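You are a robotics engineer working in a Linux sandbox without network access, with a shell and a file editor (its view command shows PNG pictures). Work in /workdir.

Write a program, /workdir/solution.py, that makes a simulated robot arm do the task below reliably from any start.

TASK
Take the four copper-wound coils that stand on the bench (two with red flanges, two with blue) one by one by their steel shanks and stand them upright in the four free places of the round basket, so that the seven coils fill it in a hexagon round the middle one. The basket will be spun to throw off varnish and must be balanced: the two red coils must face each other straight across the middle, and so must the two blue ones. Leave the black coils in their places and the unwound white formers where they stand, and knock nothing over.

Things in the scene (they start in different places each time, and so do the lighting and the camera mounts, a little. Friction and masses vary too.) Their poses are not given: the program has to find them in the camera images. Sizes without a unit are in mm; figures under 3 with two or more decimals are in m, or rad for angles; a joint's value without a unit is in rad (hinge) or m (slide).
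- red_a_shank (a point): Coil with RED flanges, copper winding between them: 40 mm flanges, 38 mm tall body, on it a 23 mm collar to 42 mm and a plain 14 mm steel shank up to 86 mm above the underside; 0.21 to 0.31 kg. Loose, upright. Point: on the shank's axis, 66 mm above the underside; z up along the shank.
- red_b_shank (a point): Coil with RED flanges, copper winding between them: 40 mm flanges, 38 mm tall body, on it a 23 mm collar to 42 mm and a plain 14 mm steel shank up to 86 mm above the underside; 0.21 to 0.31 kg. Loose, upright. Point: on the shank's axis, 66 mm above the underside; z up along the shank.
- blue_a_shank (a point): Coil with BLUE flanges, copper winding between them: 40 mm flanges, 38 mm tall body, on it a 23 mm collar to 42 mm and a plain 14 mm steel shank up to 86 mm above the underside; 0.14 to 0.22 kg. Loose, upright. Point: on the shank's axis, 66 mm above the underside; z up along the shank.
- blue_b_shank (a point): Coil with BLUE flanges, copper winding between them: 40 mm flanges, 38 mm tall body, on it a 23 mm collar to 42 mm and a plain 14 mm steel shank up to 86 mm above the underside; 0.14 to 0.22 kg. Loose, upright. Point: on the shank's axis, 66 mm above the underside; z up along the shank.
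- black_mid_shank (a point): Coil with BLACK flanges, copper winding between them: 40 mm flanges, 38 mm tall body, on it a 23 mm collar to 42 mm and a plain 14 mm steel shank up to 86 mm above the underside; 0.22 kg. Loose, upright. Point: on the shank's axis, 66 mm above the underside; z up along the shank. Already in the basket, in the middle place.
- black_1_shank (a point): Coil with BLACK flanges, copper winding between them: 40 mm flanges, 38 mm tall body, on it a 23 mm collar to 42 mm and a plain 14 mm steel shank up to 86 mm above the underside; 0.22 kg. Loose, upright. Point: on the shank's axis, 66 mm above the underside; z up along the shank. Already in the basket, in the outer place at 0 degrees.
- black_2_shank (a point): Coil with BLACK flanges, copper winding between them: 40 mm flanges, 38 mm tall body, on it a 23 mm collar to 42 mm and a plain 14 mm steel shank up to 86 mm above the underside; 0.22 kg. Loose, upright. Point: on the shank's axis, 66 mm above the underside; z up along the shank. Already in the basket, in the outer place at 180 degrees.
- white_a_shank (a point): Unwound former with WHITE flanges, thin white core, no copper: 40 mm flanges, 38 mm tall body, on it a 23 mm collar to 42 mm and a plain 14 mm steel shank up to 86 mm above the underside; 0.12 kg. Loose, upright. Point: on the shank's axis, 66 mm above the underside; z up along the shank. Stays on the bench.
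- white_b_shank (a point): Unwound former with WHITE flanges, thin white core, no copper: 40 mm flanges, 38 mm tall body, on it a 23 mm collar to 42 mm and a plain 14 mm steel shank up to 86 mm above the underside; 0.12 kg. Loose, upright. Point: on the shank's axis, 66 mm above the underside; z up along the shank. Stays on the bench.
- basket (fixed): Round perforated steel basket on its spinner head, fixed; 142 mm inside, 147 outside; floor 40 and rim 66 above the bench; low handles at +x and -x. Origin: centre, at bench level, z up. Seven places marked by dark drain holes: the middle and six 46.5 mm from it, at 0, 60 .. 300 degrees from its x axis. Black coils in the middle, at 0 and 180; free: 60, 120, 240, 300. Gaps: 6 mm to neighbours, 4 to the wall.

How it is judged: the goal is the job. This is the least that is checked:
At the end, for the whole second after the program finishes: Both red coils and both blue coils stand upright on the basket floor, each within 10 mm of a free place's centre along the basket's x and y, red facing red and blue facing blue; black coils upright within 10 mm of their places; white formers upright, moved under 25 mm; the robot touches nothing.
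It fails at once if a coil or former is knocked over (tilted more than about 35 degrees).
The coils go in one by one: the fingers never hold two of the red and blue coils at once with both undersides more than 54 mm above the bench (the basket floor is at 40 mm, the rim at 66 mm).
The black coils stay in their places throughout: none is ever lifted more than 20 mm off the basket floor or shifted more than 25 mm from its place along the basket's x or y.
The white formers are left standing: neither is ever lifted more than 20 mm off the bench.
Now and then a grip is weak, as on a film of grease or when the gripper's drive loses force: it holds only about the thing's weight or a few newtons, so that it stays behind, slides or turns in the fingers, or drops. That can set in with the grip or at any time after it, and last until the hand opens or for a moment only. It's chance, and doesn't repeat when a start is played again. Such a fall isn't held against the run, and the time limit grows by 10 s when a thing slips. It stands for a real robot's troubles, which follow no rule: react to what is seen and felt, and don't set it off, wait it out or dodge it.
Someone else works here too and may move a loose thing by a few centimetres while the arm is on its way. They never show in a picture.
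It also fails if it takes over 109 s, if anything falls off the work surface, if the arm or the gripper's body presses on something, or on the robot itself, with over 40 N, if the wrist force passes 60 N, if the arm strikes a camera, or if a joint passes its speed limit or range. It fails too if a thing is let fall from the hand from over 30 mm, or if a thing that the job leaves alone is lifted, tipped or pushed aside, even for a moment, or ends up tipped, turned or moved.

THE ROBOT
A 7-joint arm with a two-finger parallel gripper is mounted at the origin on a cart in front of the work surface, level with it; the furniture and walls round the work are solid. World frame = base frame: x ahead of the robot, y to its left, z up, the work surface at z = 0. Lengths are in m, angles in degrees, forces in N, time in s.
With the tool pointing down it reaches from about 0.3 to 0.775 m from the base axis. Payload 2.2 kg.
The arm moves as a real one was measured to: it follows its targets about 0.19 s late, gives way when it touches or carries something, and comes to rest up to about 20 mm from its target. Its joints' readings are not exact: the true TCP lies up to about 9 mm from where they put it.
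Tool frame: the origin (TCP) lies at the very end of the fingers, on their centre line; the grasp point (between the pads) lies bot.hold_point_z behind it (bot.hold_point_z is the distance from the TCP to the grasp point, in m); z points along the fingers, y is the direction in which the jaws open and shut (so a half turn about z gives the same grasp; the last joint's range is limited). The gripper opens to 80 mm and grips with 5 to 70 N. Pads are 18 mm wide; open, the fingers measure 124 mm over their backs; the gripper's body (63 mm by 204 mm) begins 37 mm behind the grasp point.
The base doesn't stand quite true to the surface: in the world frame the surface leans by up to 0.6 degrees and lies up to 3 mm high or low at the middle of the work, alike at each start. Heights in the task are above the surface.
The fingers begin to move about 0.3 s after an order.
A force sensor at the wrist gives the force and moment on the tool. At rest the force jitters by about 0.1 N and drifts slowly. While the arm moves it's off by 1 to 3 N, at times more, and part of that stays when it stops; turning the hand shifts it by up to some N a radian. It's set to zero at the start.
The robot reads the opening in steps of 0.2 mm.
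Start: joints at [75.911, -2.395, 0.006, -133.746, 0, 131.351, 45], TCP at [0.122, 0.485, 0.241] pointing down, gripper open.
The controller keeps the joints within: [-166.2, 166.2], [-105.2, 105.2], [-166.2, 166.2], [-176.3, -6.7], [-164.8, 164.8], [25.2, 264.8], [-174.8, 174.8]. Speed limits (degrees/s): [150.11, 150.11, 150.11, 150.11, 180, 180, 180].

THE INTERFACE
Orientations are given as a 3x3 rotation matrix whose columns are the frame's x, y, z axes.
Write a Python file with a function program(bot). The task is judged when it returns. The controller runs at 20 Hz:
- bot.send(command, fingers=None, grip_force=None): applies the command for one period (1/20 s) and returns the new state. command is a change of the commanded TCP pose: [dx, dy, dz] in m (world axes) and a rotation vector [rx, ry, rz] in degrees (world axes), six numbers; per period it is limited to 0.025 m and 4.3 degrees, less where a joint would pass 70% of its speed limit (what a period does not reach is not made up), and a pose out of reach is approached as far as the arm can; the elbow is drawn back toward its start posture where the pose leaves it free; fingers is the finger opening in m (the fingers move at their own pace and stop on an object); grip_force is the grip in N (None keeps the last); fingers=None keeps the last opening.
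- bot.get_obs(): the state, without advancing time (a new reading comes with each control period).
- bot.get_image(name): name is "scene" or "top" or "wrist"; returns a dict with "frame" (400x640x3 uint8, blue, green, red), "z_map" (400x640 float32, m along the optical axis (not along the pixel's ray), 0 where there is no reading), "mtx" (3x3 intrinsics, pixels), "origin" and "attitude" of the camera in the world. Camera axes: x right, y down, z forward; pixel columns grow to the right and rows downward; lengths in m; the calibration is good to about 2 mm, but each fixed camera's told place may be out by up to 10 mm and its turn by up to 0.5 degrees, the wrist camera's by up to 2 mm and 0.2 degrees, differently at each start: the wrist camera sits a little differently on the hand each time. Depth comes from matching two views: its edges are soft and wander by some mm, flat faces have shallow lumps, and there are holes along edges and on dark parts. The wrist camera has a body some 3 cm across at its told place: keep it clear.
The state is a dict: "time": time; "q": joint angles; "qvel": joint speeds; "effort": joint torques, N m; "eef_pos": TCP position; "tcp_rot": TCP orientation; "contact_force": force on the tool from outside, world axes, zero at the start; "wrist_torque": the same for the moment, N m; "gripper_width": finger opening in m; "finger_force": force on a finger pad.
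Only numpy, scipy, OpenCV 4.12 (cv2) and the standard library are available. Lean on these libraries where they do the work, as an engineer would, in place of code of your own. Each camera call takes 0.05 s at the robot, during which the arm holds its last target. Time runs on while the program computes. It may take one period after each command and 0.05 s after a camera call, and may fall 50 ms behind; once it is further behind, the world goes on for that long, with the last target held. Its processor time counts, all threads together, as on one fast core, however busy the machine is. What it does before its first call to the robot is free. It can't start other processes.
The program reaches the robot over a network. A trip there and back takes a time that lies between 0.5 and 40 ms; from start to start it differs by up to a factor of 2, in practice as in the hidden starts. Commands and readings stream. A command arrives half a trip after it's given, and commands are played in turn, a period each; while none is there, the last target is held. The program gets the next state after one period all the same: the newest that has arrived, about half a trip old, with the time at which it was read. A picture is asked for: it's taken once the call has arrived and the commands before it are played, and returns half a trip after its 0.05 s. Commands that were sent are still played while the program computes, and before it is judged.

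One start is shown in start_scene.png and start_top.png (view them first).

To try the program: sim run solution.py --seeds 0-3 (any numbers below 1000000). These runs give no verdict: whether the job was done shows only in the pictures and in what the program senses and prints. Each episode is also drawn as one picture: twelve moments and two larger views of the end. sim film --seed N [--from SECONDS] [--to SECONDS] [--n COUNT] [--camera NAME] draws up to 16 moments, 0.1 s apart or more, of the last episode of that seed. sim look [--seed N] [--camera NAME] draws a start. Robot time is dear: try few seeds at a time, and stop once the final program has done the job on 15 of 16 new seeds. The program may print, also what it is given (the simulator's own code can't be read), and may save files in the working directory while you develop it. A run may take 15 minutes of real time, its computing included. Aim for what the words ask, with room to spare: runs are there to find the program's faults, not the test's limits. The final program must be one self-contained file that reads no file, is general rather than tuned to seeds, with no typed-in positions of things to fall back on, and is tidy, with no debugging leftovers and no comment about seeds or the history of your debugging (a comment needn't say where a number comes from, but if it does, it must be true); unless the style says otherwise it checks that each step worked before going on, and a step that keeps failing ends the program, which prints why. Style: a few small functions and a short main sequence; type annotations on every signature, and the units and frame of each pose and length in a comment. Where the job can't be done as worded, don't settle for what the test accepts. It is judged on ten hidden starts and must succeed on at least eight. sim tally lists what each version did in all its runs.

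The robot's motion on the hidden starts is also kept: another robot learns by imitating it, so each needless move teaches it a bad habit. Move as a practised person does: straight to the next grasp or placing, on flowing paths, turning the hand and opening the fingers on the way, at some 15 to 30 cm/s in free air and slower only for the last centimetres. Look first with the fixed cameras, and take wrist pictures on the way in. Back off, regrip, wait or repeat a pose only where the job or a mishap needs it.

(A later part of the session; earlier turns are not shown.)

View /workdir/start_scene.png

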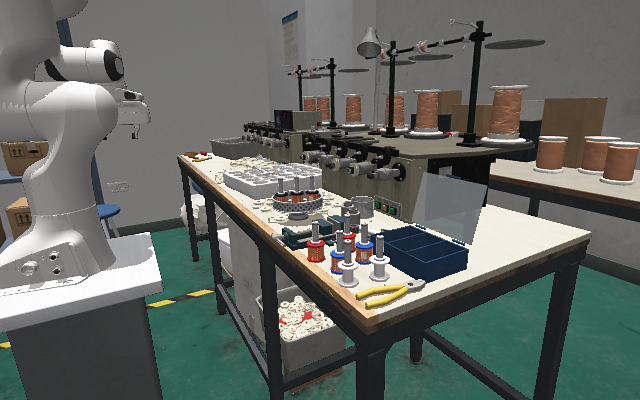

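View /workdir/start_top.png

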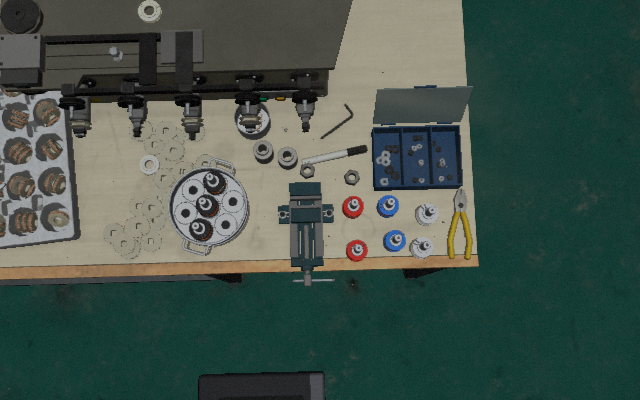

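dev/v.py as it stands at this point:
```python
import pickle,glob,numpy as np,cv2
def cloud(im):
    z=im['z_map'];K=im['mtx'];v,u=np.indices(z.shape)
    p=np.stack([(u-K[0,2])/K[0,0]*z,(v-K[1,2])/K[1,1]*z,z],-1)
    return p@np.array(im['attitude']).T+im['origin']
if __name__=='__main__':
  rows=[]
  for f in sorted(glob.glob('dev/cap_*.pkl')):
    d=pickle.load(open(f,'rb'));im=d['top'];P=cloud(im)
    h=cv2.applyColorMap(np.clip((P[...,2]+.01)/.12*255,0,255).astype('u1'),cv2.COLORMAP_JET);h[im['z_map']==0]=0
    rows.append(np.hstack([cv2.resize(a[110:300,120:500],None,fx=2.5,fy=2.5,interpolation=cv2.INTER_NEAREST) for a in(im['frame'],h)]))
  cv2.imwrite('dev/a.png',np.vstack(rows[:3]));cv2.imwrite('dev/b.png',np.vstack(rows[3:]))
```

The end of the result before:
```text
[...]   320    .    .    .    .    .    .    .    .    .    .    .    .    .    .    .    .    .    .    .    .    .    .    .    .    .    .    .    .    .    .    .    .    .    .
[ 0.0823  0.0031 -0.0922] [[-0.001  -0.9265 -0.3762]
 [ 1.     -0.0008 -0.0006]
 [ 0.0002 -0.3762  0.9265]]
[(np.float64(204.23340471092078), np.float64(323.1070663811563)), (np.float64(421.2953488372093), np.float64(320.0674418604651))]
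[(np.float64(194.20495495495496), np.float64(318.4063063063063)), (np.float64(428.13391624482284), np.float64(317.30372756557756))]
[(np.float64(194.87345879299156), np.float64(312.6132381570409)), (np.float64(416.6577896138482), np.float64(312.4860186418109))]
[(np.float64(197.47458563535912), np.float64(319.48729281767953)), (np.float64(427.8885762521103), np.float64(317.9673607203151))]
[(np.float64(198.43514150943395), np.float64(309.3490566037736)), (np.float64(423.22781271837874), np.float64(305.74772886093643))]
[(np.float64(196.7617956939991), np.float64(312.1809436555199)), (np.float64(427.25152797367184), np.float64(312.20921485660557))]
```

```bash
cd /workdir; cat > ex.py <<'E'
import numpy as np, pickle, time
from scipy.spatial.transform import Rotation as Ro
def down(y):
    c,s=np.cos(np.radians(y)),np.sin(np.radians(y)); return np.array([[c,s,0],[s,-c,0],[0,0,-1.]])
def program(bot):
    L=[];I=[]
    def pic(n='wrist'):
        im=bot.get_image(n); I.append((n,len(L),im,bot.get_obs()))
    pic('top')
    st=dict(p=np.array([.122,.485,.241]),y=75.911)
    def go(p,y,T,hold=0,every=0,f=None):
        p0,y0=st['p'].copy(),st['y'];n=int(T*20)
        for i in range(1,n+1+int(hold*20)):
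            u=min(1,i/n);s=u**3*(10-15*u+6*u*u)
            q=p0+(np.array(p)-p0)*s;yy=y0+(y-y0)*s
            o=bot.send([*(q-st['p']),0,0,yy-st['y']],fingers=f);st['p']=q;st['y']=yy
            L.append((q,yy,o))
            if every and i%every==0: pic()
    go([.45,.1,.22],150,2.6,f=.036)
    go([.52,.03,.20],175,1,1);pic()
    go([.48,-.28,.18],160,2,1,every=8);pic();pic('top');pic('scene')
    go([.48,-.28,.12],160,1,1);pic()
    for d in ([.002,0,0],[.004,0,0],[.004,.002,0],[.004,.004,0],[0,0,0],[0,0,.003]):
        go(np.array([.48,-.28,.12])+d,160,.2,.6)
    go([.48,-.28,.18],160,.8)
    go([.52,.03,.16],175,2,1,every=8);pic()
    pickle.dump((L,I),open(f'dev/ex.pkl','wb'))
E
sim run ex.py --seeds 0
cat > dev/e.py <<'E'
import sys;sys.path.insert(0,'dev')
from v import *
from scipy.spatial.transform import Rotation as Ro
sys.path.insert(0,'.');from ex import down
np.set_printoptions(linewidth=250,precision=1,suppress=True)
L,I=pickle.load(open('dev/ex.pkl','rb'))
for i,(q,y,o) in enumerate(L):
    if i%3==0: print(i,'%.2f'%o['time'],q*1000,(o['eef_pos']-q)*1000,(o['eef_pos']-L[max(0,i-4)][0])*1000,Ro.from_matrix(o['tcp_rot']@down(y).T).as_rotvec(degrees=True),o['contact_force'],'%.1f'%(o['gripper_width']*1000),o['q'][[0,2,6]])
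fr=[im['frame'] for n,k,im,o in I]
for n,k,im,o in I: print(n,k,o['time'],(o['tcp_rot'].T@(im['origin']-o['eef_pos']))*1000, im.keys())
fr+= [fr[0]*0]*(-len(fr)%3)
cv2.imwrite('dev/a.png',np.vstack([np.hstack(fr[i:i+3]) for i in range(0,len(fr),3)]))
E
python3 dev/e.py
```

View /workdir/dev/a.png

```text
seed 0: ran (20.86 s, 0.08 s of it while the program computed)
  peaks (forces smoothed over 0.04 s; joint_speed as a share of its limit): {'wrist_N': 1.42, 'joint_speed': 0.52}
seed 0 drawn, picture: /workdir/pics/film_7_0.png
1 run
0 0.11 [122. 485. 241.] [-0.5 -0.5 -3.8] [-0.5 -0.5 -3.8] [-0.4  0.1  0. ] [-0.1  0.2  0.1] 80.5 [75.9  0.  45. ]
3 0.26 [123.3 483.4 240.9] [-1.8  1.  -3.8] [-0.5 -0.5 -3.9] [-0.5  0.1 -0.3] [-0.1  0.2  0.1] 80.5 [75.9  0.  45. ]
6 0.41 [128.5 477.4 240.6] [-6.9  7.  -3.4] [-1.   0.1 -3.8] [-0.4  0.1 -1.5] [-0.5 -0.1  0.1] 78.9 [75.9 -0.  45. ]
9 0.56 [139.1 464.9 239.9] [-14.9  18.2  -3.4] [-2.   3.1 -4.2] [-0.5  0.1 -3.3] [-1.1  0.8 -0.1] 65.6 [75.9 -0.3 44.1]
12 0.71 [156.  445.1 238.8] [-21.8  30.6  -5.7] [-0.8  5.9 -7.1] [-1.   0.3 -5. ] [-1.8  0.3  0.3] 50.8 [75.3 -1.1 40.7]
15 0.86 [178.9 418.2 237.4] [-27.1  41.2  -7.3] [ 2.1  6.9 -9.2] [-1.6  0.5 -6.8] [-0.1 -0.7 -0.2] 37.6 [74.2 -2.5 34.8]
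18 1.01 [207.1 385.1 235.5] [-30.9  49.6  -6.7] [ 5.6  6.7 -9. ] [-1.9  0.6 -8.4] [ 0.   1.1 -0.5] 36.1 [72.6 -4.7 26.6]
21 1.16 [239.4 347.2 233.5] [-33.3  55.   -5.3] [ 8.9  5.4 -8. ] [-2.   0.6 -9.8] [-0.2  0.8 -0.2] 36.1 [70.5 -7.6 16.4]
24 1.31 [274.2 306.4 231.3] [-34.4  56.8  -4. ] [11.5  2.9 -7. ] [ -2.    0.6 -10.6] [-2.8  1.  -0.6] 36.1 [ 67.9 -11.3   4.5]
27 1.46 [309.6 264.8 229. ] [-34.4  55.1  -3. ] [12.7 -0.2 -6. ] [ -1.9   0.7 -11. ] [-0.8 -0.2 -1. ] 36.1 [ 64.9 -15.5  -8.7]
30 1.61 [343.7 224.8 226.8] [-33.9  50.8  -2.1] [12.  -3.1 -5. ] [ -1.7   0.9 -10.9] [-0.8  1.8  1.2] 36.1 [ 61.6 -20.  -22.7]
33 1.76 [374.8 188.3 224.8] [-32.6  44.6  -1.5] [ 9.6 -5.  -4.2] [ -1.3   1.  -10.2] [-1.   0.3 -0.7] 36.1 [ 58.4 -24.4 -36.7]
36 1.91 [401.4 157.  223.1] [-33.3  36.6  -2. ] [ 3.2 -6.3 -4.3] [-0.6  1.2 -9. ] [-0.4 -1.2  0.2] 36.1 [ 55.5 -28.2 -50. ]
39 2.06 [422.4 132.4 221.8] [-32.6  27.8  -1. ] [-3.4 -6.5 -2.9] [ 0.1  1.2 -7.4] [-0.9 -0.7  0.3] 36.1 [ 52.9 -31.2 -61.8]
42 2.21 [437.1 115.1 220.8] [-27.2  18.3   0.1] [-6.1 -6.4 -1.2] [-0.   0.9 -5.5] [-2.8 -1.3  0.3] 36.1 [ 50.7 -33.1 -71.4]
45 2.36 [445.8 104.9 220.3] [-20.3  10.2  -0.3] [-7.3 -5.  -1.1] [-0.3  0.7 -3.6] [-1.6 -0.7 -0.2] 36.1 [ 48.7 -33.8 -78.6]
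48 2.51 [449.4 100.7 220. ] [-13.1   3.2  -1.8] [-7.2 -3.8 -2.2] [-0.5  0.8 -2.1] [-1.9 -1.4 -0.6] 36.1 [ 47.1 -33.8 -83.4]
51 2.66 [450. 100. 220.] [-7.8 -2.  -3.3] [-6.4 -3.5 -3.4] [-0.8  0.9 -1.1] [-1.1 -0.9  0. ] 36.1 [ 45.6 -33.  -85.9]
54 2.81 [451.9  98.1 219.5] [-7.8 -0.8 -3.5] [-6.  -2.7 -4.1] [-1.   0.9 -1.4] [-1.4 -0.6  0. ] 36.1 [ 43.9 -31.5 -86.8]
57 2.96 [461.4  88.6 216.7] [-16.4   8.8  -0.9] [-5.6 -2.  -4. ] [-1.   0.9 -4. ] [-1.9  0.   0.4] 36.1 [ 42.4 -29.9 -88. ]
60 3.11 [478.5  71.5 211.9] [-27.7  19.4   3.2] [-6.4 -1.8 -2.8] [-0.7  0.8 -7.1] [-1.3  1.   0.2] 36.1 [ 40.8 -29.3 -92.7]
63 3.26 [497.8  52.2 206.3] [-33.8  23.3   6.5] [-8.2 -2.3 -0.9] [-0.2  0.8 -8.7] [-1.2 -0.3  0.5] 36.1 [  38.5  -29.3 -101.8]
66 3.41 [512.8  37.2 202.1] [-31.   18.    6.4] [-9.7 -3.2  0.4] [ 0.   0.8 -7.7] [-2.6 -1.6  0.7] 36.1 [  35.8  -29.3 -112.7]
69 3.56 [519.4  30.6 200.2] [-20.8   6.4   2.7] [-9.9 -4.4 -0.3] [-0.2  0.9 -4.6] [-0.7 -3.  -0.4] 36.1 [  33.1  -28.9 -121.8]
72 3.71 [520.  30. 200.] [-10.4  -2.3  -2.3] [-8.6 -4.2 -2.9] [-0.6  1.  -1.8] [-1.3 -2.4 -0.2] 36.1 [  30.8  -27.6 -126.5]
75 3.86 [520.  30. 200.] [-6.4 -2.6 -5.3] [-6.4 -2.6 -5.3] [-0.9  1.2 -0.9] [-1.4 -1.4 -0.1] 36.1 [  29.3  -26.1 -127.4]
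78 4.01 [520.  30. 200.] [-5.7 -0.2 -5.7] [-5.7 -0.2 -5.7] [-0.9  1.2 -0.7] [-1.7 -0.7  0. ] 36.1 [  28.1  -24.6 -127.4]
81 4.16 [520.  30. 200.] [-5.4  0.3 -5.7] [-5.4  0.3 -5.7] [-0.7  1.2 -0.6] [-1.7 -1.7  0.1] 36.1 [  26.8  -23.4 -127.4]
84 4.31 [520.  30. 200.] [-5.2  0.1 -5.8] [-5.2  0.1 -5.8] [-0.6  1.2 -0.7] [-1.6 -1.2 -0.3] 36.1 [  25.6  -22.2 -127.4]
87 4.46 [520.  30. 200.] [-5.1  0.2 -6. ] [-5.1  0.2 -6. ] [-0.5  1.2 -0.7] [-1.6 -1.2 -0. ] 36.1 [  24.4  -21.  -127.4]
90 4.61 [520.  30. 200.] [-5.   0.4 -6.2] [-5.   0.4 -6.2] [-0.4  1.2 -0.7] [-1.8 -1.1  0.2] 36.1 [  23.3  -19.9 -127.4]
93 4.83 [520.   29.6 200. ] [-4.8  1.  -6.3] [-4.9  0.7 -6.3] [-0.3  1.3 -0.7] [-1.9 -1.2 -0. ] 36.1 [  22.   -18.6 -127.4]
96 4.97 [519.4  25.  199.7] [-4.2  5.5 -6.2] [-4.9  0.6 -6.5] [-0.2  1.3 -0.5] [-1.7 -1.2 -0.1] 36.1 [  21.3  -17.9 -127.4]
99 5.12 [517.7  12.  198.8] [-2.5 15.9 -5.5] [-4.4  0.6 -6.5] [-0.2  1.3 -0.2] [-2.7 -0.8 -0.3] 36.1 [  20.3  -17.2 -127.4]
102 5.34 [514.7 -10.8 197.4] [ 1.1 24.3 -4.1] [-2.6 -3.9 -5.9] [-0.1  1.3  0.2] [-1.6 -0.8  0.3] 36.1 [  18.3  -16.9 -128.3]
105 5.49 [510.6 -42.9 195.3] [ 5.3 39.8 -2.1] [ 0.  -1.  -4.7] [-0.   1.3  0.9] [-1.7 -0.8  0.9] 36.1 [  16.5  -16.9 -129.3]
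108 5.71 [505.5 -82.1 192.8] [ 6.3 34.1 -1.7] [ -0.3 -16.6  -4.9] [0.  1.4 0.8] [-1.  -3.1  1. ] 36.1 [  12.   -17.4 -132.3]
111 5.86 [ 500. -125.  190.] [ 7.1 46.7 -0. ] [-0.2 -9.9 -3.7] [0.  1.4 1.5] [-1.5 -1.2  0.1] 36.1 [   9.4  -18.2 -134.3]
114 6.01 [ 494.5 -167.9  187.2] [ 6.6 54.8  1.4] [-0.8 -2.7 -2.3] [-0.1  1.4  2. ] [-1.   0.4  1.3] 36.1 [   6.5  -19.1 -136.6]
117 6.22 [ 489.4 -207.1  184.7] [-2.5 35.9 -0.5] [ -9.4 -17.3  -3.9] [-0.2  1.4  1.4] [-2.5 -4.2  0.6] 36.1 [   1.3  -20.5 -140.9]
120 6.37 [ 485.3 -239.2  182.6] [-3.9 39.7 -0.1] [-9.7 -4.9 -3. ] [-0.1  1.3  1.5] [-2.3 -1.3 -0.1] 36.1 [  -1.5  -20.9 -143. ]
123 6.52 [ 482.3 -262.   181.2] [-3.9 34.1 -0.1] [-8.1  1.5 -2.2] [-0.1  1.1  1.1] [-3.  -2.  -0.5] 36.1 [  -4.4  -21.  -145.1]
126 6.72 [ 480.6 -275.   180.3] [-6.2 14.3 -2.4] [-8.7 -5.1 -3.7] [-0.3  1.   0.2] [-1.2 -1.7  0.5] 36.1 [  -7.8  -21.  -147.4]
129 6.88 [ 480.  -279.6  180. ] [-6.1  7.7 -3.7] [-7.1 -0.2 -4.2] [-0.5  1.  -0.2] [-1.4 -1.4  0.6] 36.1 [  -9.   -20.8 -147.9]
132 7.08 [ 480. -280.  180.] [-5.2  2.  -4.9] [-5.3  0.8 -5. ] [-0.5  1.  -0.6] [-1.4 -1.  -0.1] 36.1 [ -10.8  -19.5 -148. ]
135 7.23 [ 480. -280.  180.] [-4.4  2.  -5.1] [-4.4  2.  -5.1] [-0.4  0.9 -0.6] [-1.6 -0.5  0.1] 36.1 [ -11.5  -18.8 -148. ]
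138 7.38 [ 480. -280.  180.] [-3.6  2.9 -5.3] [-3.6  2.9 -5.3] [-0.2  0.8 -0.5] [-1.5 -1.   0.1] 36.1 [ -12.4  -17.9 -148. ]
141 7.59 [ 480. -280.  180.] [-3.2  3.2 -5.7] [-3.2  3.2 -5.7] [ 0.1  0.7 -0.5] [-1.5 -0.9 -0.1] 36.1 [ -13.6  -16.7 -148. ]
144 7.74 [ 480. -280.  180.] [-3.1  3.2 -5.9] [-3.1  3.2 -5.9] [ 0.2  0.6 -0.5] [-1.6 -0.7  0.1] 36.1 [ -14.2  -16.  -148. ]
147 7.89 [ 480. -280.  180.] [-2.7  3.5 -6.1] [-2.7  3.5 -6.1] [ 0.3  0.6 -0.5] [-1.3 -0.7  0.2] 36.1 [ -15.   -15.2 -148. ]
150 8.10 [ 480. -280.  180.] [-2.4  3.7 -6.3] [-2.4  3.7 -6.3] [ 0.5  0.5 -0.6] [-1.3 -0.6  0.3] 36.1 [ -16.   -14.3 -148. ]
153 8.43 [ 480.  -280.   179.5] [-2.4  3.5 -6. ] [-2.4  3.5 -6.5] [ 0.6  0.5 -0.4] [-1.5 -1.   0. ] 36.1 [ -17.   -13.3 -148. ]
156 8.57 [ 480.  -280.   173.8] [-2.3  3.7 -0.5] [-2.3  3.7 -6.6] [ 0.6  0.5 -0.3] [-1.5 -1.  -0. ] 36.1 [ -17.3  -12.9 -148. ]
159 8.72 [ 480. -280.  161.] [-2.6  4.1 10.7] [-2.6  4.1 -4.8] [ 0.7  0.6 -0.3] [-1.1 -0.8  0.8] 36.1 [ -18.   -12.2 -148. ]
162 8.88 [ 480.  -280.   144.4] [-2.5  3.8 19.8] [-2.5  3.8 -1.7] [ 0.8  0.7 -0.3] [-1.9 -1.  -0.1] 36.1 [ -18.8  -11.4 -148. ]
165 9.03 [ 480.  -280.   129.8] [-1.5  2.6 19.6] [-1.5  2.6 -0.6] [ 0.6  0.8 -0.3] [-1.6 -1.2  1.1] 36.1 [ -19.6  -10.6 -148. ]
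168 9.18 [ 480.  -280.   121.6] [-1.3  2.  10.1] [-1.3  2.  -2.4] [ 0.4  1.1 -0.2] [-1.6 -1.1 -0.1] 36.1 [ -20.3   -9.8 -148. ]
171 9.32 [ 480. -280.  120.] [-1.7  2.1 -1.4] [-1.7  2.1 -4.8] [ 0.4  1.3 -0.2] [-1.3 -0.7 -0.4] 36.1 [ -20.9   -9.1 -148. ]
174 9.47 [ 480. -280.  120.] [-1.9  2.3 -6.1] [-1.9  2.3 -6.2] [ 0.5  1.4 -0.2] [-1.5 -0.9 -0.1] 36.1 [ -21.4   -8.6 -148. ]
177 9.62 [ 480. -280.  120.] [-1.8  2.4 -6.3] [-1.8  2.4 -6.3] [ 0.6  1.3 -0.3] [-1.3 -0.9  0.3] 36.1 [ -21.8   -8.2 -148. ]
180 9.78 [ 480. -280.  120.] [-1.6  2.5 -6.5] [-1.6  2.5 -6.5] [ 0.7  1.2 -0.3] [-1.7 -1.   0.2] 36.1 [ -22.2   -7.8 -148. ]
183 9.93 [ 480. -280.  120.] [-1.5  2.6 -6.6] [-1.5  2.6 -6.6] [ 0.8  1.1 -0.3] [-1.3 -1.   0. ] 36.1 [ -22.6   -7.4 -148. ]
186 10.07 [ 480. -280.  120.] [-1.5  2.6 -6.7] [-1.5  2.6 -6.7] [ 0.9  1.1 -0.2] [-1.8 -1.   0.3] 36.1 [ -23.   -7. -148.]
189 10.22 [ 480. -280.  120.] [-1.6  2.6 -6.8] [-1.6  2.6 -6.8] [ 0.9  1.1 -0.1] [-1.8 -0.7  0.3] 36.1 [ -23.4   -6.7 -148. ]
192 10.44 [ 480.2 -280.   120. ] [-1.8  2.5 -7. ] [-1.6  2.5 -7. ] [0.9 1.1 0. ] [-1.6 -0.7  0.4] 36.1 [ -23.9   -6.2 -148. ]
195 10.59 [ 482. -280.  120.] [-3.6  2.5 -7.1] [-1.6  2.5 -7.1] [0.9 1.1 0.1] [-1.4 -0.9  0.3] 36.1 [ -24.1   -6.  -148. ]
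198 10.74 [ 482. -280.  120.] [-3.2  3.  -7.1] [-3.   3.  -7.1] [0.9 1.1 0.2] [-1.5 -1.2  0.4] 36.1 [ -24.3   -5.7 -148. ]
201 10.89 [ 482. -280.  120.] [-3.   3.4 -7.2] [-3.   3.4 -7.2] [1.  1.1 0.3] [-1.6 -1.   0.5] 36.1 [ -24.6   -5.4 -148. ]
204 11.04 [ 482. -280.  120.] [-3.1  3.2 -7.2] [-3.1  3.2 -7.2] [1.  1.1 0.4] [-1.7 -0.9  0.2] 36.1 [ -24.8   -5.2 -148. ]
207 11.19 [ 482. -280.  120.] [-3.2  3.1 -7.3] [-3.2  3.1 -7.3] [1.  1.1 0.5] [-1.8 -0.8  0.1] 36.1 [ -25.1   -4.9 -148. ]
210 11.34 [ 483.8 -280.   120. ] [-5.   3.  -7.3] [-3.2  3.  -7.3] [1.  1.  0.5] [-1.7 -0.8 -0.1] 36.1 [ -25.4   -4.7 -148. ]
213 11.49 [ 484. -280.  120.] [-4.5  3.1 -6.9] [-3.5  3.1 -6.9] [1.  1.  0.6] [-1.8 -0.8 -0.2] 36.1 [ -25.6   -4.4 -148. ]
216 11.64 [ 484. -280.  120.] [-3.6  3.3 -6.5] [-3.6  3.3 -6.5] [0.9 0.9 0.7] [-1.8 -1.1  0.5] 36.1 [ -25.7   -4.2 -147.9]
219 11.79 [ 484. -280.  120.] [-3.5  3.3 -6.4] [-3.5  3.3 -6.4] [0.9 0.9 0.7] [-1.4 -0.9 -0.3] 36.1 [ -25.9   -4.  -147.8]
222 11.94 [ 484. -280.  120.] [-3.6  3.2 -6.5] [-3.6  3.2 -6.5] [1.  0.9 0.7] [-1.6 -0.6  0.1] 36.1 [ -26.1   -3.9 -147.7]
225 12.09 [ 484. -279.  120.] [-3.6  2.2 -6.5] [-3.6  3.2 -6.5] [1.  0.9 0.7] [-1.3 -0.8  0.2] 36.1 [ -26.3   -3.7 -147.7]
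228 12.24 [ 484. -278.  120.] [-3.4  1.6 -6.5] [-3.4  3.4 -6.5] [1.  0.9 0.7] [-1.6 -0.8 -0.1] 36.1 [ -26.4   -3.5 -147.5]
231 12.39 [ 484. -278.  120.] [-2.8  2.7 -6.6] [-2.8  2.7 -6.6] [1.  0.9 0.7] [-1.6 -0.7  0. ] 36.1 [ -26.5   -3.3 -147.4]
234 12.54 [ 484. -278.  120.] [-2.6  3.  -6.6] [-2.6  3.  -6.6] [1.  0.9 0.7] [-1.6 -0.9  0. ] 36.1 [ -26.6   -3.2 -147.3]
237 12.69 [ 484. -278.  120.] [-2.7  2.9 -6.7] [-2.7  2.9 -6.7] [1.  0.9 0.7] [-1.7 -0.9  0.1] 36.1 [ -26.7   -3.  -147.2]
240 12.84 [ 484.  -277.8  120. ] [-2.9  2.5 -6.7] [-2.9  2.7 -6.7] [1.  0.9 0.7] [-1.6 -0.9  0.2] 36.1 [ -26.9   -2.9 -147.2]
243 12.99 [ 484. -276.  120.] [-2.8  0.9 -6.7] [-2.8  2.9 -6.7] [1.  0.9 0.7] [-1.5 -1.1  0.3] 36.1 [ -27.    -2.8 -147.1]
246 13.14 [ 484. -276.  120.] [-2.2  1.8 -6.7] [-2.2  2.  -6.7] [1.  0.9 0.7] [-1.4 -1.   0.2] 36.1 [ -27.    -2.7 -147. ]
249 13.29 [ 484. -276.  120.] [-1.8  2.5 -6.7] [-1.8  2.5 -6.7] [1.  0.9 0.7] [-1.7 -0.8  0.1] 36.1 [ -27.    -2.5 -146.8]
252 13.44 [ 484. -276.  120.] [-1.9  2.4 -6.7] [-1.9  2.4 -6.7] [1.  0.9 0.7] [-1.8 -0.8  0. ] 36.1 [ -27.1   -2.5 -146.8]
255 13.59 [ 484. -276.  120.] [-2.   2.3 -6.7] [-2.   2.3 -6.7] [1.  0.9 0.7] [-1.7 -0.9  0. ] 36.1 [ -27.3   -2.4 -146.8]
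258 13.74 [ 480.4 -279.6  120. ] [ 1.5  5.7 -6.8] [-2.1  2.2 -6.8] [1.  1.  0.7] [-1.5 -0.8  0.2] 36.1 [ -27.4   -2.3 -146.8]
261 13.89 [ 480. -280.  120.] [ 0.8  4.1 -6.7] [-1.2  2.1 -6.7] [0.9 1.  0.5] [-1.6 -0.8 -0.2] 36.1 [ -27.6   -2.3 -146.8]
264 14.04 [ 480. -280.  120.] [-0.8  1.5 -6.8] [-0.8  1.5 -6.8] [0.9 1.  0.3] [-1.8 -0.6  0.1] 36.1 [ -27.9   -2.2 -146.8]
267 14.19 [ 480. -280.  120.] [-1.   1.2 -6.8] [-1.   1.2 -6.8] [0.9 1.  0.3] [-1.7 -0.9  0.1] 36.1 [ -28.1   -2.2 -146.8]
270 14.34 [ 480. -280.  120.] [-0.6  1.7 -6.8] [-0.6  1.7 -6.8] [0.9 1.  0.3] [-1.8 -0.8  0.1] 36.1 [ -28.1   -2.1 -146.8]
273 14.49 [ 480.  -280.   121.5] [-0.5  1.9 -8.3] [-0.5  1.9 -6.8] [0.9 1.  0.4] [-1.5 -0.8  0. ] 36.1 [ -28.1   -2.  -146.8]
276 14.64 [ 480. -280.  123.] [-0.6  1.8 -9.8] [-0.6  1.8 -7.1] [0.9 1.  0.4] [-1.7 -1.1 -0.1] 36.1 [ -28.2   -2.  -146.8]
279 14.79 [ 480. -280.  123.] [-0.6  1.7 -9.8] [-0.6  1.7 -9.8] [0.9 1.  0.4] [-1.7 -0.9  0.1] 36.1 [ -28.3   -1.9 -146.8]
282 14.94 [ 480. -280.  123.] [-0.6  1.7 -9.8] [-0.6  1.7 -9.8] [0.9 1.  0.4] [-1.7 -1.1  0.1] 36.1 [ -28.3   -1.8 -146.8]
285 15.09 [ 480. -280.  123.] [-0.6  1.7 -9.8] [-0.6  1.7 -9.8] [0.9 1.  0.4] [-1.7 -0.8  0.2] 36.1 [ -28.4   -1.8 -146.8]
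288 15.24 [ 480.  -280.   123.1] [-0.6  1.7 -9.9] [-0.6  1.7 -9.8] [0.9 1.  0.4] [-1.5 -0.7  0.1] 36.1 [ -28.4   -1.7 -146.8]
291 15.39 [ 480.  -280.   128.9] [ -0.6   1.7 -15.7] [-0.6  1.7 -9.8] [1.  1.  0.5] [-1.7 -0.9 -0. ] 36.1 [ -28.5   -1.7 -146.8]
294 15.54 [ 480.  -280.   144.9] [  0.    1.3 -29.7] [  0.    1.3 -10.6] [0.8 0.8 0.5] [-1.9 -1.1 -0.5] 36.1 [ -28.5   -1.6 -146.8]
297 15.69 [ 480.  -280.   164.3] [  2.7  -0.1 -39.3] [  2.7  -0.1 -13.7] [0.5 0.1 0.5] [-1.2 -1.3 -1.2] 36.1 [ -28.6   -1.6 -146.8]
300 15.84 [ 480.  -280.   177.2] [  4.2  -0.7 -34. ] [  4.2  -0.7 -14.9] [ 0.4 -0.1  0.6] [-1.  -0.3 -0.3] 36.1 [ -28.6   -1.6 -146.8]
303 15.99 [ 480. -280.  180.] [  4.5  -0.7 -17.9] [  4.5  -0.7 -12. ] [ 0.3 -0.3  0.6] [-2.  -0.9  1. ] 36.1 [ -28.6   -1.6 -146.8]
306 16.14 [ 480.2 -278.8  179.9] [ 4.1 -1.8 -8.3] [ 4.3 -0.7 -8.3] [ 0.3 -0.5  0.6] [-1.3 -0.8  0.6] 36.1 [ -28.7   -1.5 -146.8]
309 16.29 [ 481.1 -271.8  179.5] [ 3.4 -8.3 -7.1] [ 4.4 -0.4 -7.6] [ 0.3 -0.5  0.3] [-1.6 -1.4  0.1] 36.1 [ -28.7   -1.5 -146.8]
312 16.51 [ 483.2 -255.5  178.4] [  4.1 -16.8  -7.2] [ 6.6  2.7 -8.5] [ 0.4 -0.4 -0. ] [-1.5 -0.5  0.4] 36.1 [ -28.7   -0.6 -146.3]
315 16.66 [ 486.5 -229.4  176.7] [  2.9 -32.9  -8. ] [  7.1  -0.3 -10.1] [ 0.7 -0.1 -0.8] [-2.  -1.6  0.4] 36.1 [ -28.6    0.2 -145.7]
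318 16.81 [ 491.  -194.7  174.5] [  1.6 -47.3  -8.6] [  7.3  -2.8 -11.5] [ 1.   0.4 -1.5] [-1.6 -1.6  0.7] 36.1 [ -27.6    1.3 -144.5]
321 17.02 [ 496.3 -153.9  171.9] [  3.  -39.5  -8.4] [  9.9  13.7 -11.8] [ 1.3  1.2 -1.4] [-1.5 -0.3  0.5] 36.1 [ -24.6    3.2 -141.3]
324 17.17 [ 501.9 -110.5  169.1] [  0.9 -50.9  -6.1] [ 8.3  6.5 -9.8] [ 1.3  1.4 -2. ] [-1.8 -1.3  1.3] 36.1 [ -22.5    4.5 -139.3]
327 17.32 [507.3 -68.4 166.3] [ -0.1 -53.2  -5.5] [ 7.2  3.4 -9.2] [ 1.3  1.4 -2.1] [-2.1 -1.4  0. ] 36.1 [ -20.     6.3 -136.7]
330 17.52 [512.1 -31.3 164. ] [  0.7 -33.8  -6.2] [ 7.3 16.9 -9.5] [ 1.1  1.5 -1.4] [-1.5  1.1 -1.4] 36.1 [ -15.9    8.4 -132.7]
333 17.68 [515.9  -2.1 162.1] [ -1.  -34.5  -5.2] [ 4.2  6.3 -7.8] [ 1.   1.6 -1.3] [-2.6 -0.2 -0.2] 36.1 [ -13.8    9.5 -130.8]
336 17.88 [518.4  17.4 160.8] [ -1.7 -15.   -3.5] [ 2.  13.2 -5.3] [ 0.8  1.5 -0.4] [-1.1  0.5  0. ] 36.1 [ -10.6   10.6 -127.9]
339 18.03 [519.7  27.3 160.2] [-3.1 -9.1 -2.7] [-1.1  6.2 -3.7] [ 0.7  1.4 -0. ] [-2.  -0.9  0.2] 36.1 [  -9.    10.8 -126.9]
342 18.18 [520.  30. 160.] [-3.5 -4.  -2.6] [-2.9  0.9 -2.9] [0.7 1.4 0.3] [-1.9 -1.7 -0.3] 36.1 [  -8.2   10.8 -126.5]
345 18.39 [520.  30. 160.] [-3.7  0.7 -3. ] [-3.7  1.1 -3. ] [0.7 1.4 0.6] [-1.6 -1.3  0.3] 36.1 [  -7.6   10.8 -126.3]
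348 18.54 [520.  30. 160.] [-3.7  0.4 -3.2] [-3.7  0.4 -3.2] [0.6 1.4 0.6] [-1.8 -1.4  0.3] 36.1 [  -7.4   10.5 -126.3]
351 18.69 [520.  30. 160.] [-3.7 -0.4 -3.3] [-3.7 -0.4 -3.3] [0.5 1.4 0.6] [-1.8 -1.3  0.1] 36.1 [  -6.9   10.  -126.3]
354 18.90 [520.  30. 160.] [-3.7 -0.5 -3.4] [-3.7 -0.5 -3.4] [0.4 1.4 0.6] [-1.6 -1.3 -0.1] 36.1 [  -6.3    9.4 -126.3]
357 19.05 [520.  30. 160.] [-3.6 -0.5 -3.5] [-3.6 -0.5 -3.5] [0.4 1.4 0.6] [-1.5 -1.5  0.1] 36.1 [  -5.9    9.  -126.3]
360 19.26 [520.  30. 160.] [-3.6 -0.8 -3.6] [-3.6 -0.8 -3.6] [0.3 1.4 0.6] [-1.8 -1.2  0.1] 36.1 [  -5.3    8.4 -126.3]
363 19.41 [520.  30. 160.] [-3.6 -0.8 -3.7] [-3.6 -0.8 -3.7] [0.2 1.4 0.6] [-1.8 -1.2  0.2] 36.1 [  -5.     8.1 -126.3]
top 0 0.0583 [ -560.8   361.2 -1148.1] dict_keys(['frame', 'z_map', 'mtx', 'origin', 'attitude'])
wrist 92 4.725 [ 82.4   3.1 -92.2] dict_keys(['frame', 'z_map', 'mtx', 'origin', 'attitude'])
wrist 100 5.1917 [ 82.8   5.8 -92.2] dict_keys(['frame', 'z_map', 'mtx', 'origin', 'attitude'])
wrist 108 5.6583 [ 83.2  15.5 -92.9] dict_keys(['frame', 'z_map', 'mtx', 'origin', 'attitude'])
wrist 116 6.1167 [ 82.4  17.1 -93.5] dict_keys(['frame', 'z_map', 'mtx', 'origin', 'attitude'])
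wrist 124 6.575 [ 84.2  11.7 -93. ] dict_keys(['frame', 'z_map', 'mtx', 'origin', 'attitude'])
wrist 132 7.0333 [ 82.9   3.9 -92.4] dict_keys(['frame', 'z_map', 'mtx', 'origin', 'attitude'])
wrist 140 7.4917 [ 82.4   3.1 -92.3] dict_keys(['frame', 'z_map', 'mtx', 'origin', 'attitude'])
wrist 148 7.95 [ 82.4   3.1 -92.2] dict_keys(['frame', 'z_map', 'mtx', 'origin', 'attitude'])
wrist 152 8.2083 [ 82.4   3.1 -92.2] dict_keys(['frame', 'z_map', 'mtx', 'origin', 'attitude'])
top 152 8.2667 [  192.6    87.6 -1213.7] dict_keys(['frame', 'z_map', 'mtx', 'origin', 'attitude'])
scene 152 8.325 [ 142.7 -686.3 -167.4] dict_keys(['frame', 'z_map', 'mtx', 'origin', 'attitude'])
wrist 192 10.3917 [ 82.3   3.2 -92.2] dict_keys(['frame', 'z_map', 'mtx', 'origin', 'attitude'])
wrist 312 16.4583 [ 82.5   0.7 -92.5] dict_keys(['frame', 'z_map', 'mtx', 'origin', 'attitude'])
wrist 320 16.9167 [ 81.   -8.  -92.7] dict_keys(['frame', 'z_map', 'mtx', 'origin', 'attitude'])
wrist 328 17.375 [ 81.1 -11.1 -93.3] dict_keys(['frame', 'z_map', 'mtx', 'origin', 'attitude'])
wrist 336 17.8333 [ 81.6  -5.7 -92.2] dict_keys(['frame', 'z_map', 'mtx', 'origin', 'attitude'])
wrist 344 18.2917 [ 82.2   1.9 -92.3] dict_keys(['frame', 'z_map', 'mtx', 'origin', 'attitude'])
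wrist 352 18.75 [ 82.3   3.1 -92.2] dict_keys(['frame', 'z_map', 'mtx', 'origin', 'attitude'])
wrist 360 19.2083 [ 82.3   3.1 -92.2] dict_keys(['frame', 'z_map', 'mtx', 'origin', 'attitude'])
wrist 364 19.475 [ 82.4   3.1 -92.2] dict_keys(['frame', 'z_map', 'mtx', 'origin', 'attitude'])
```

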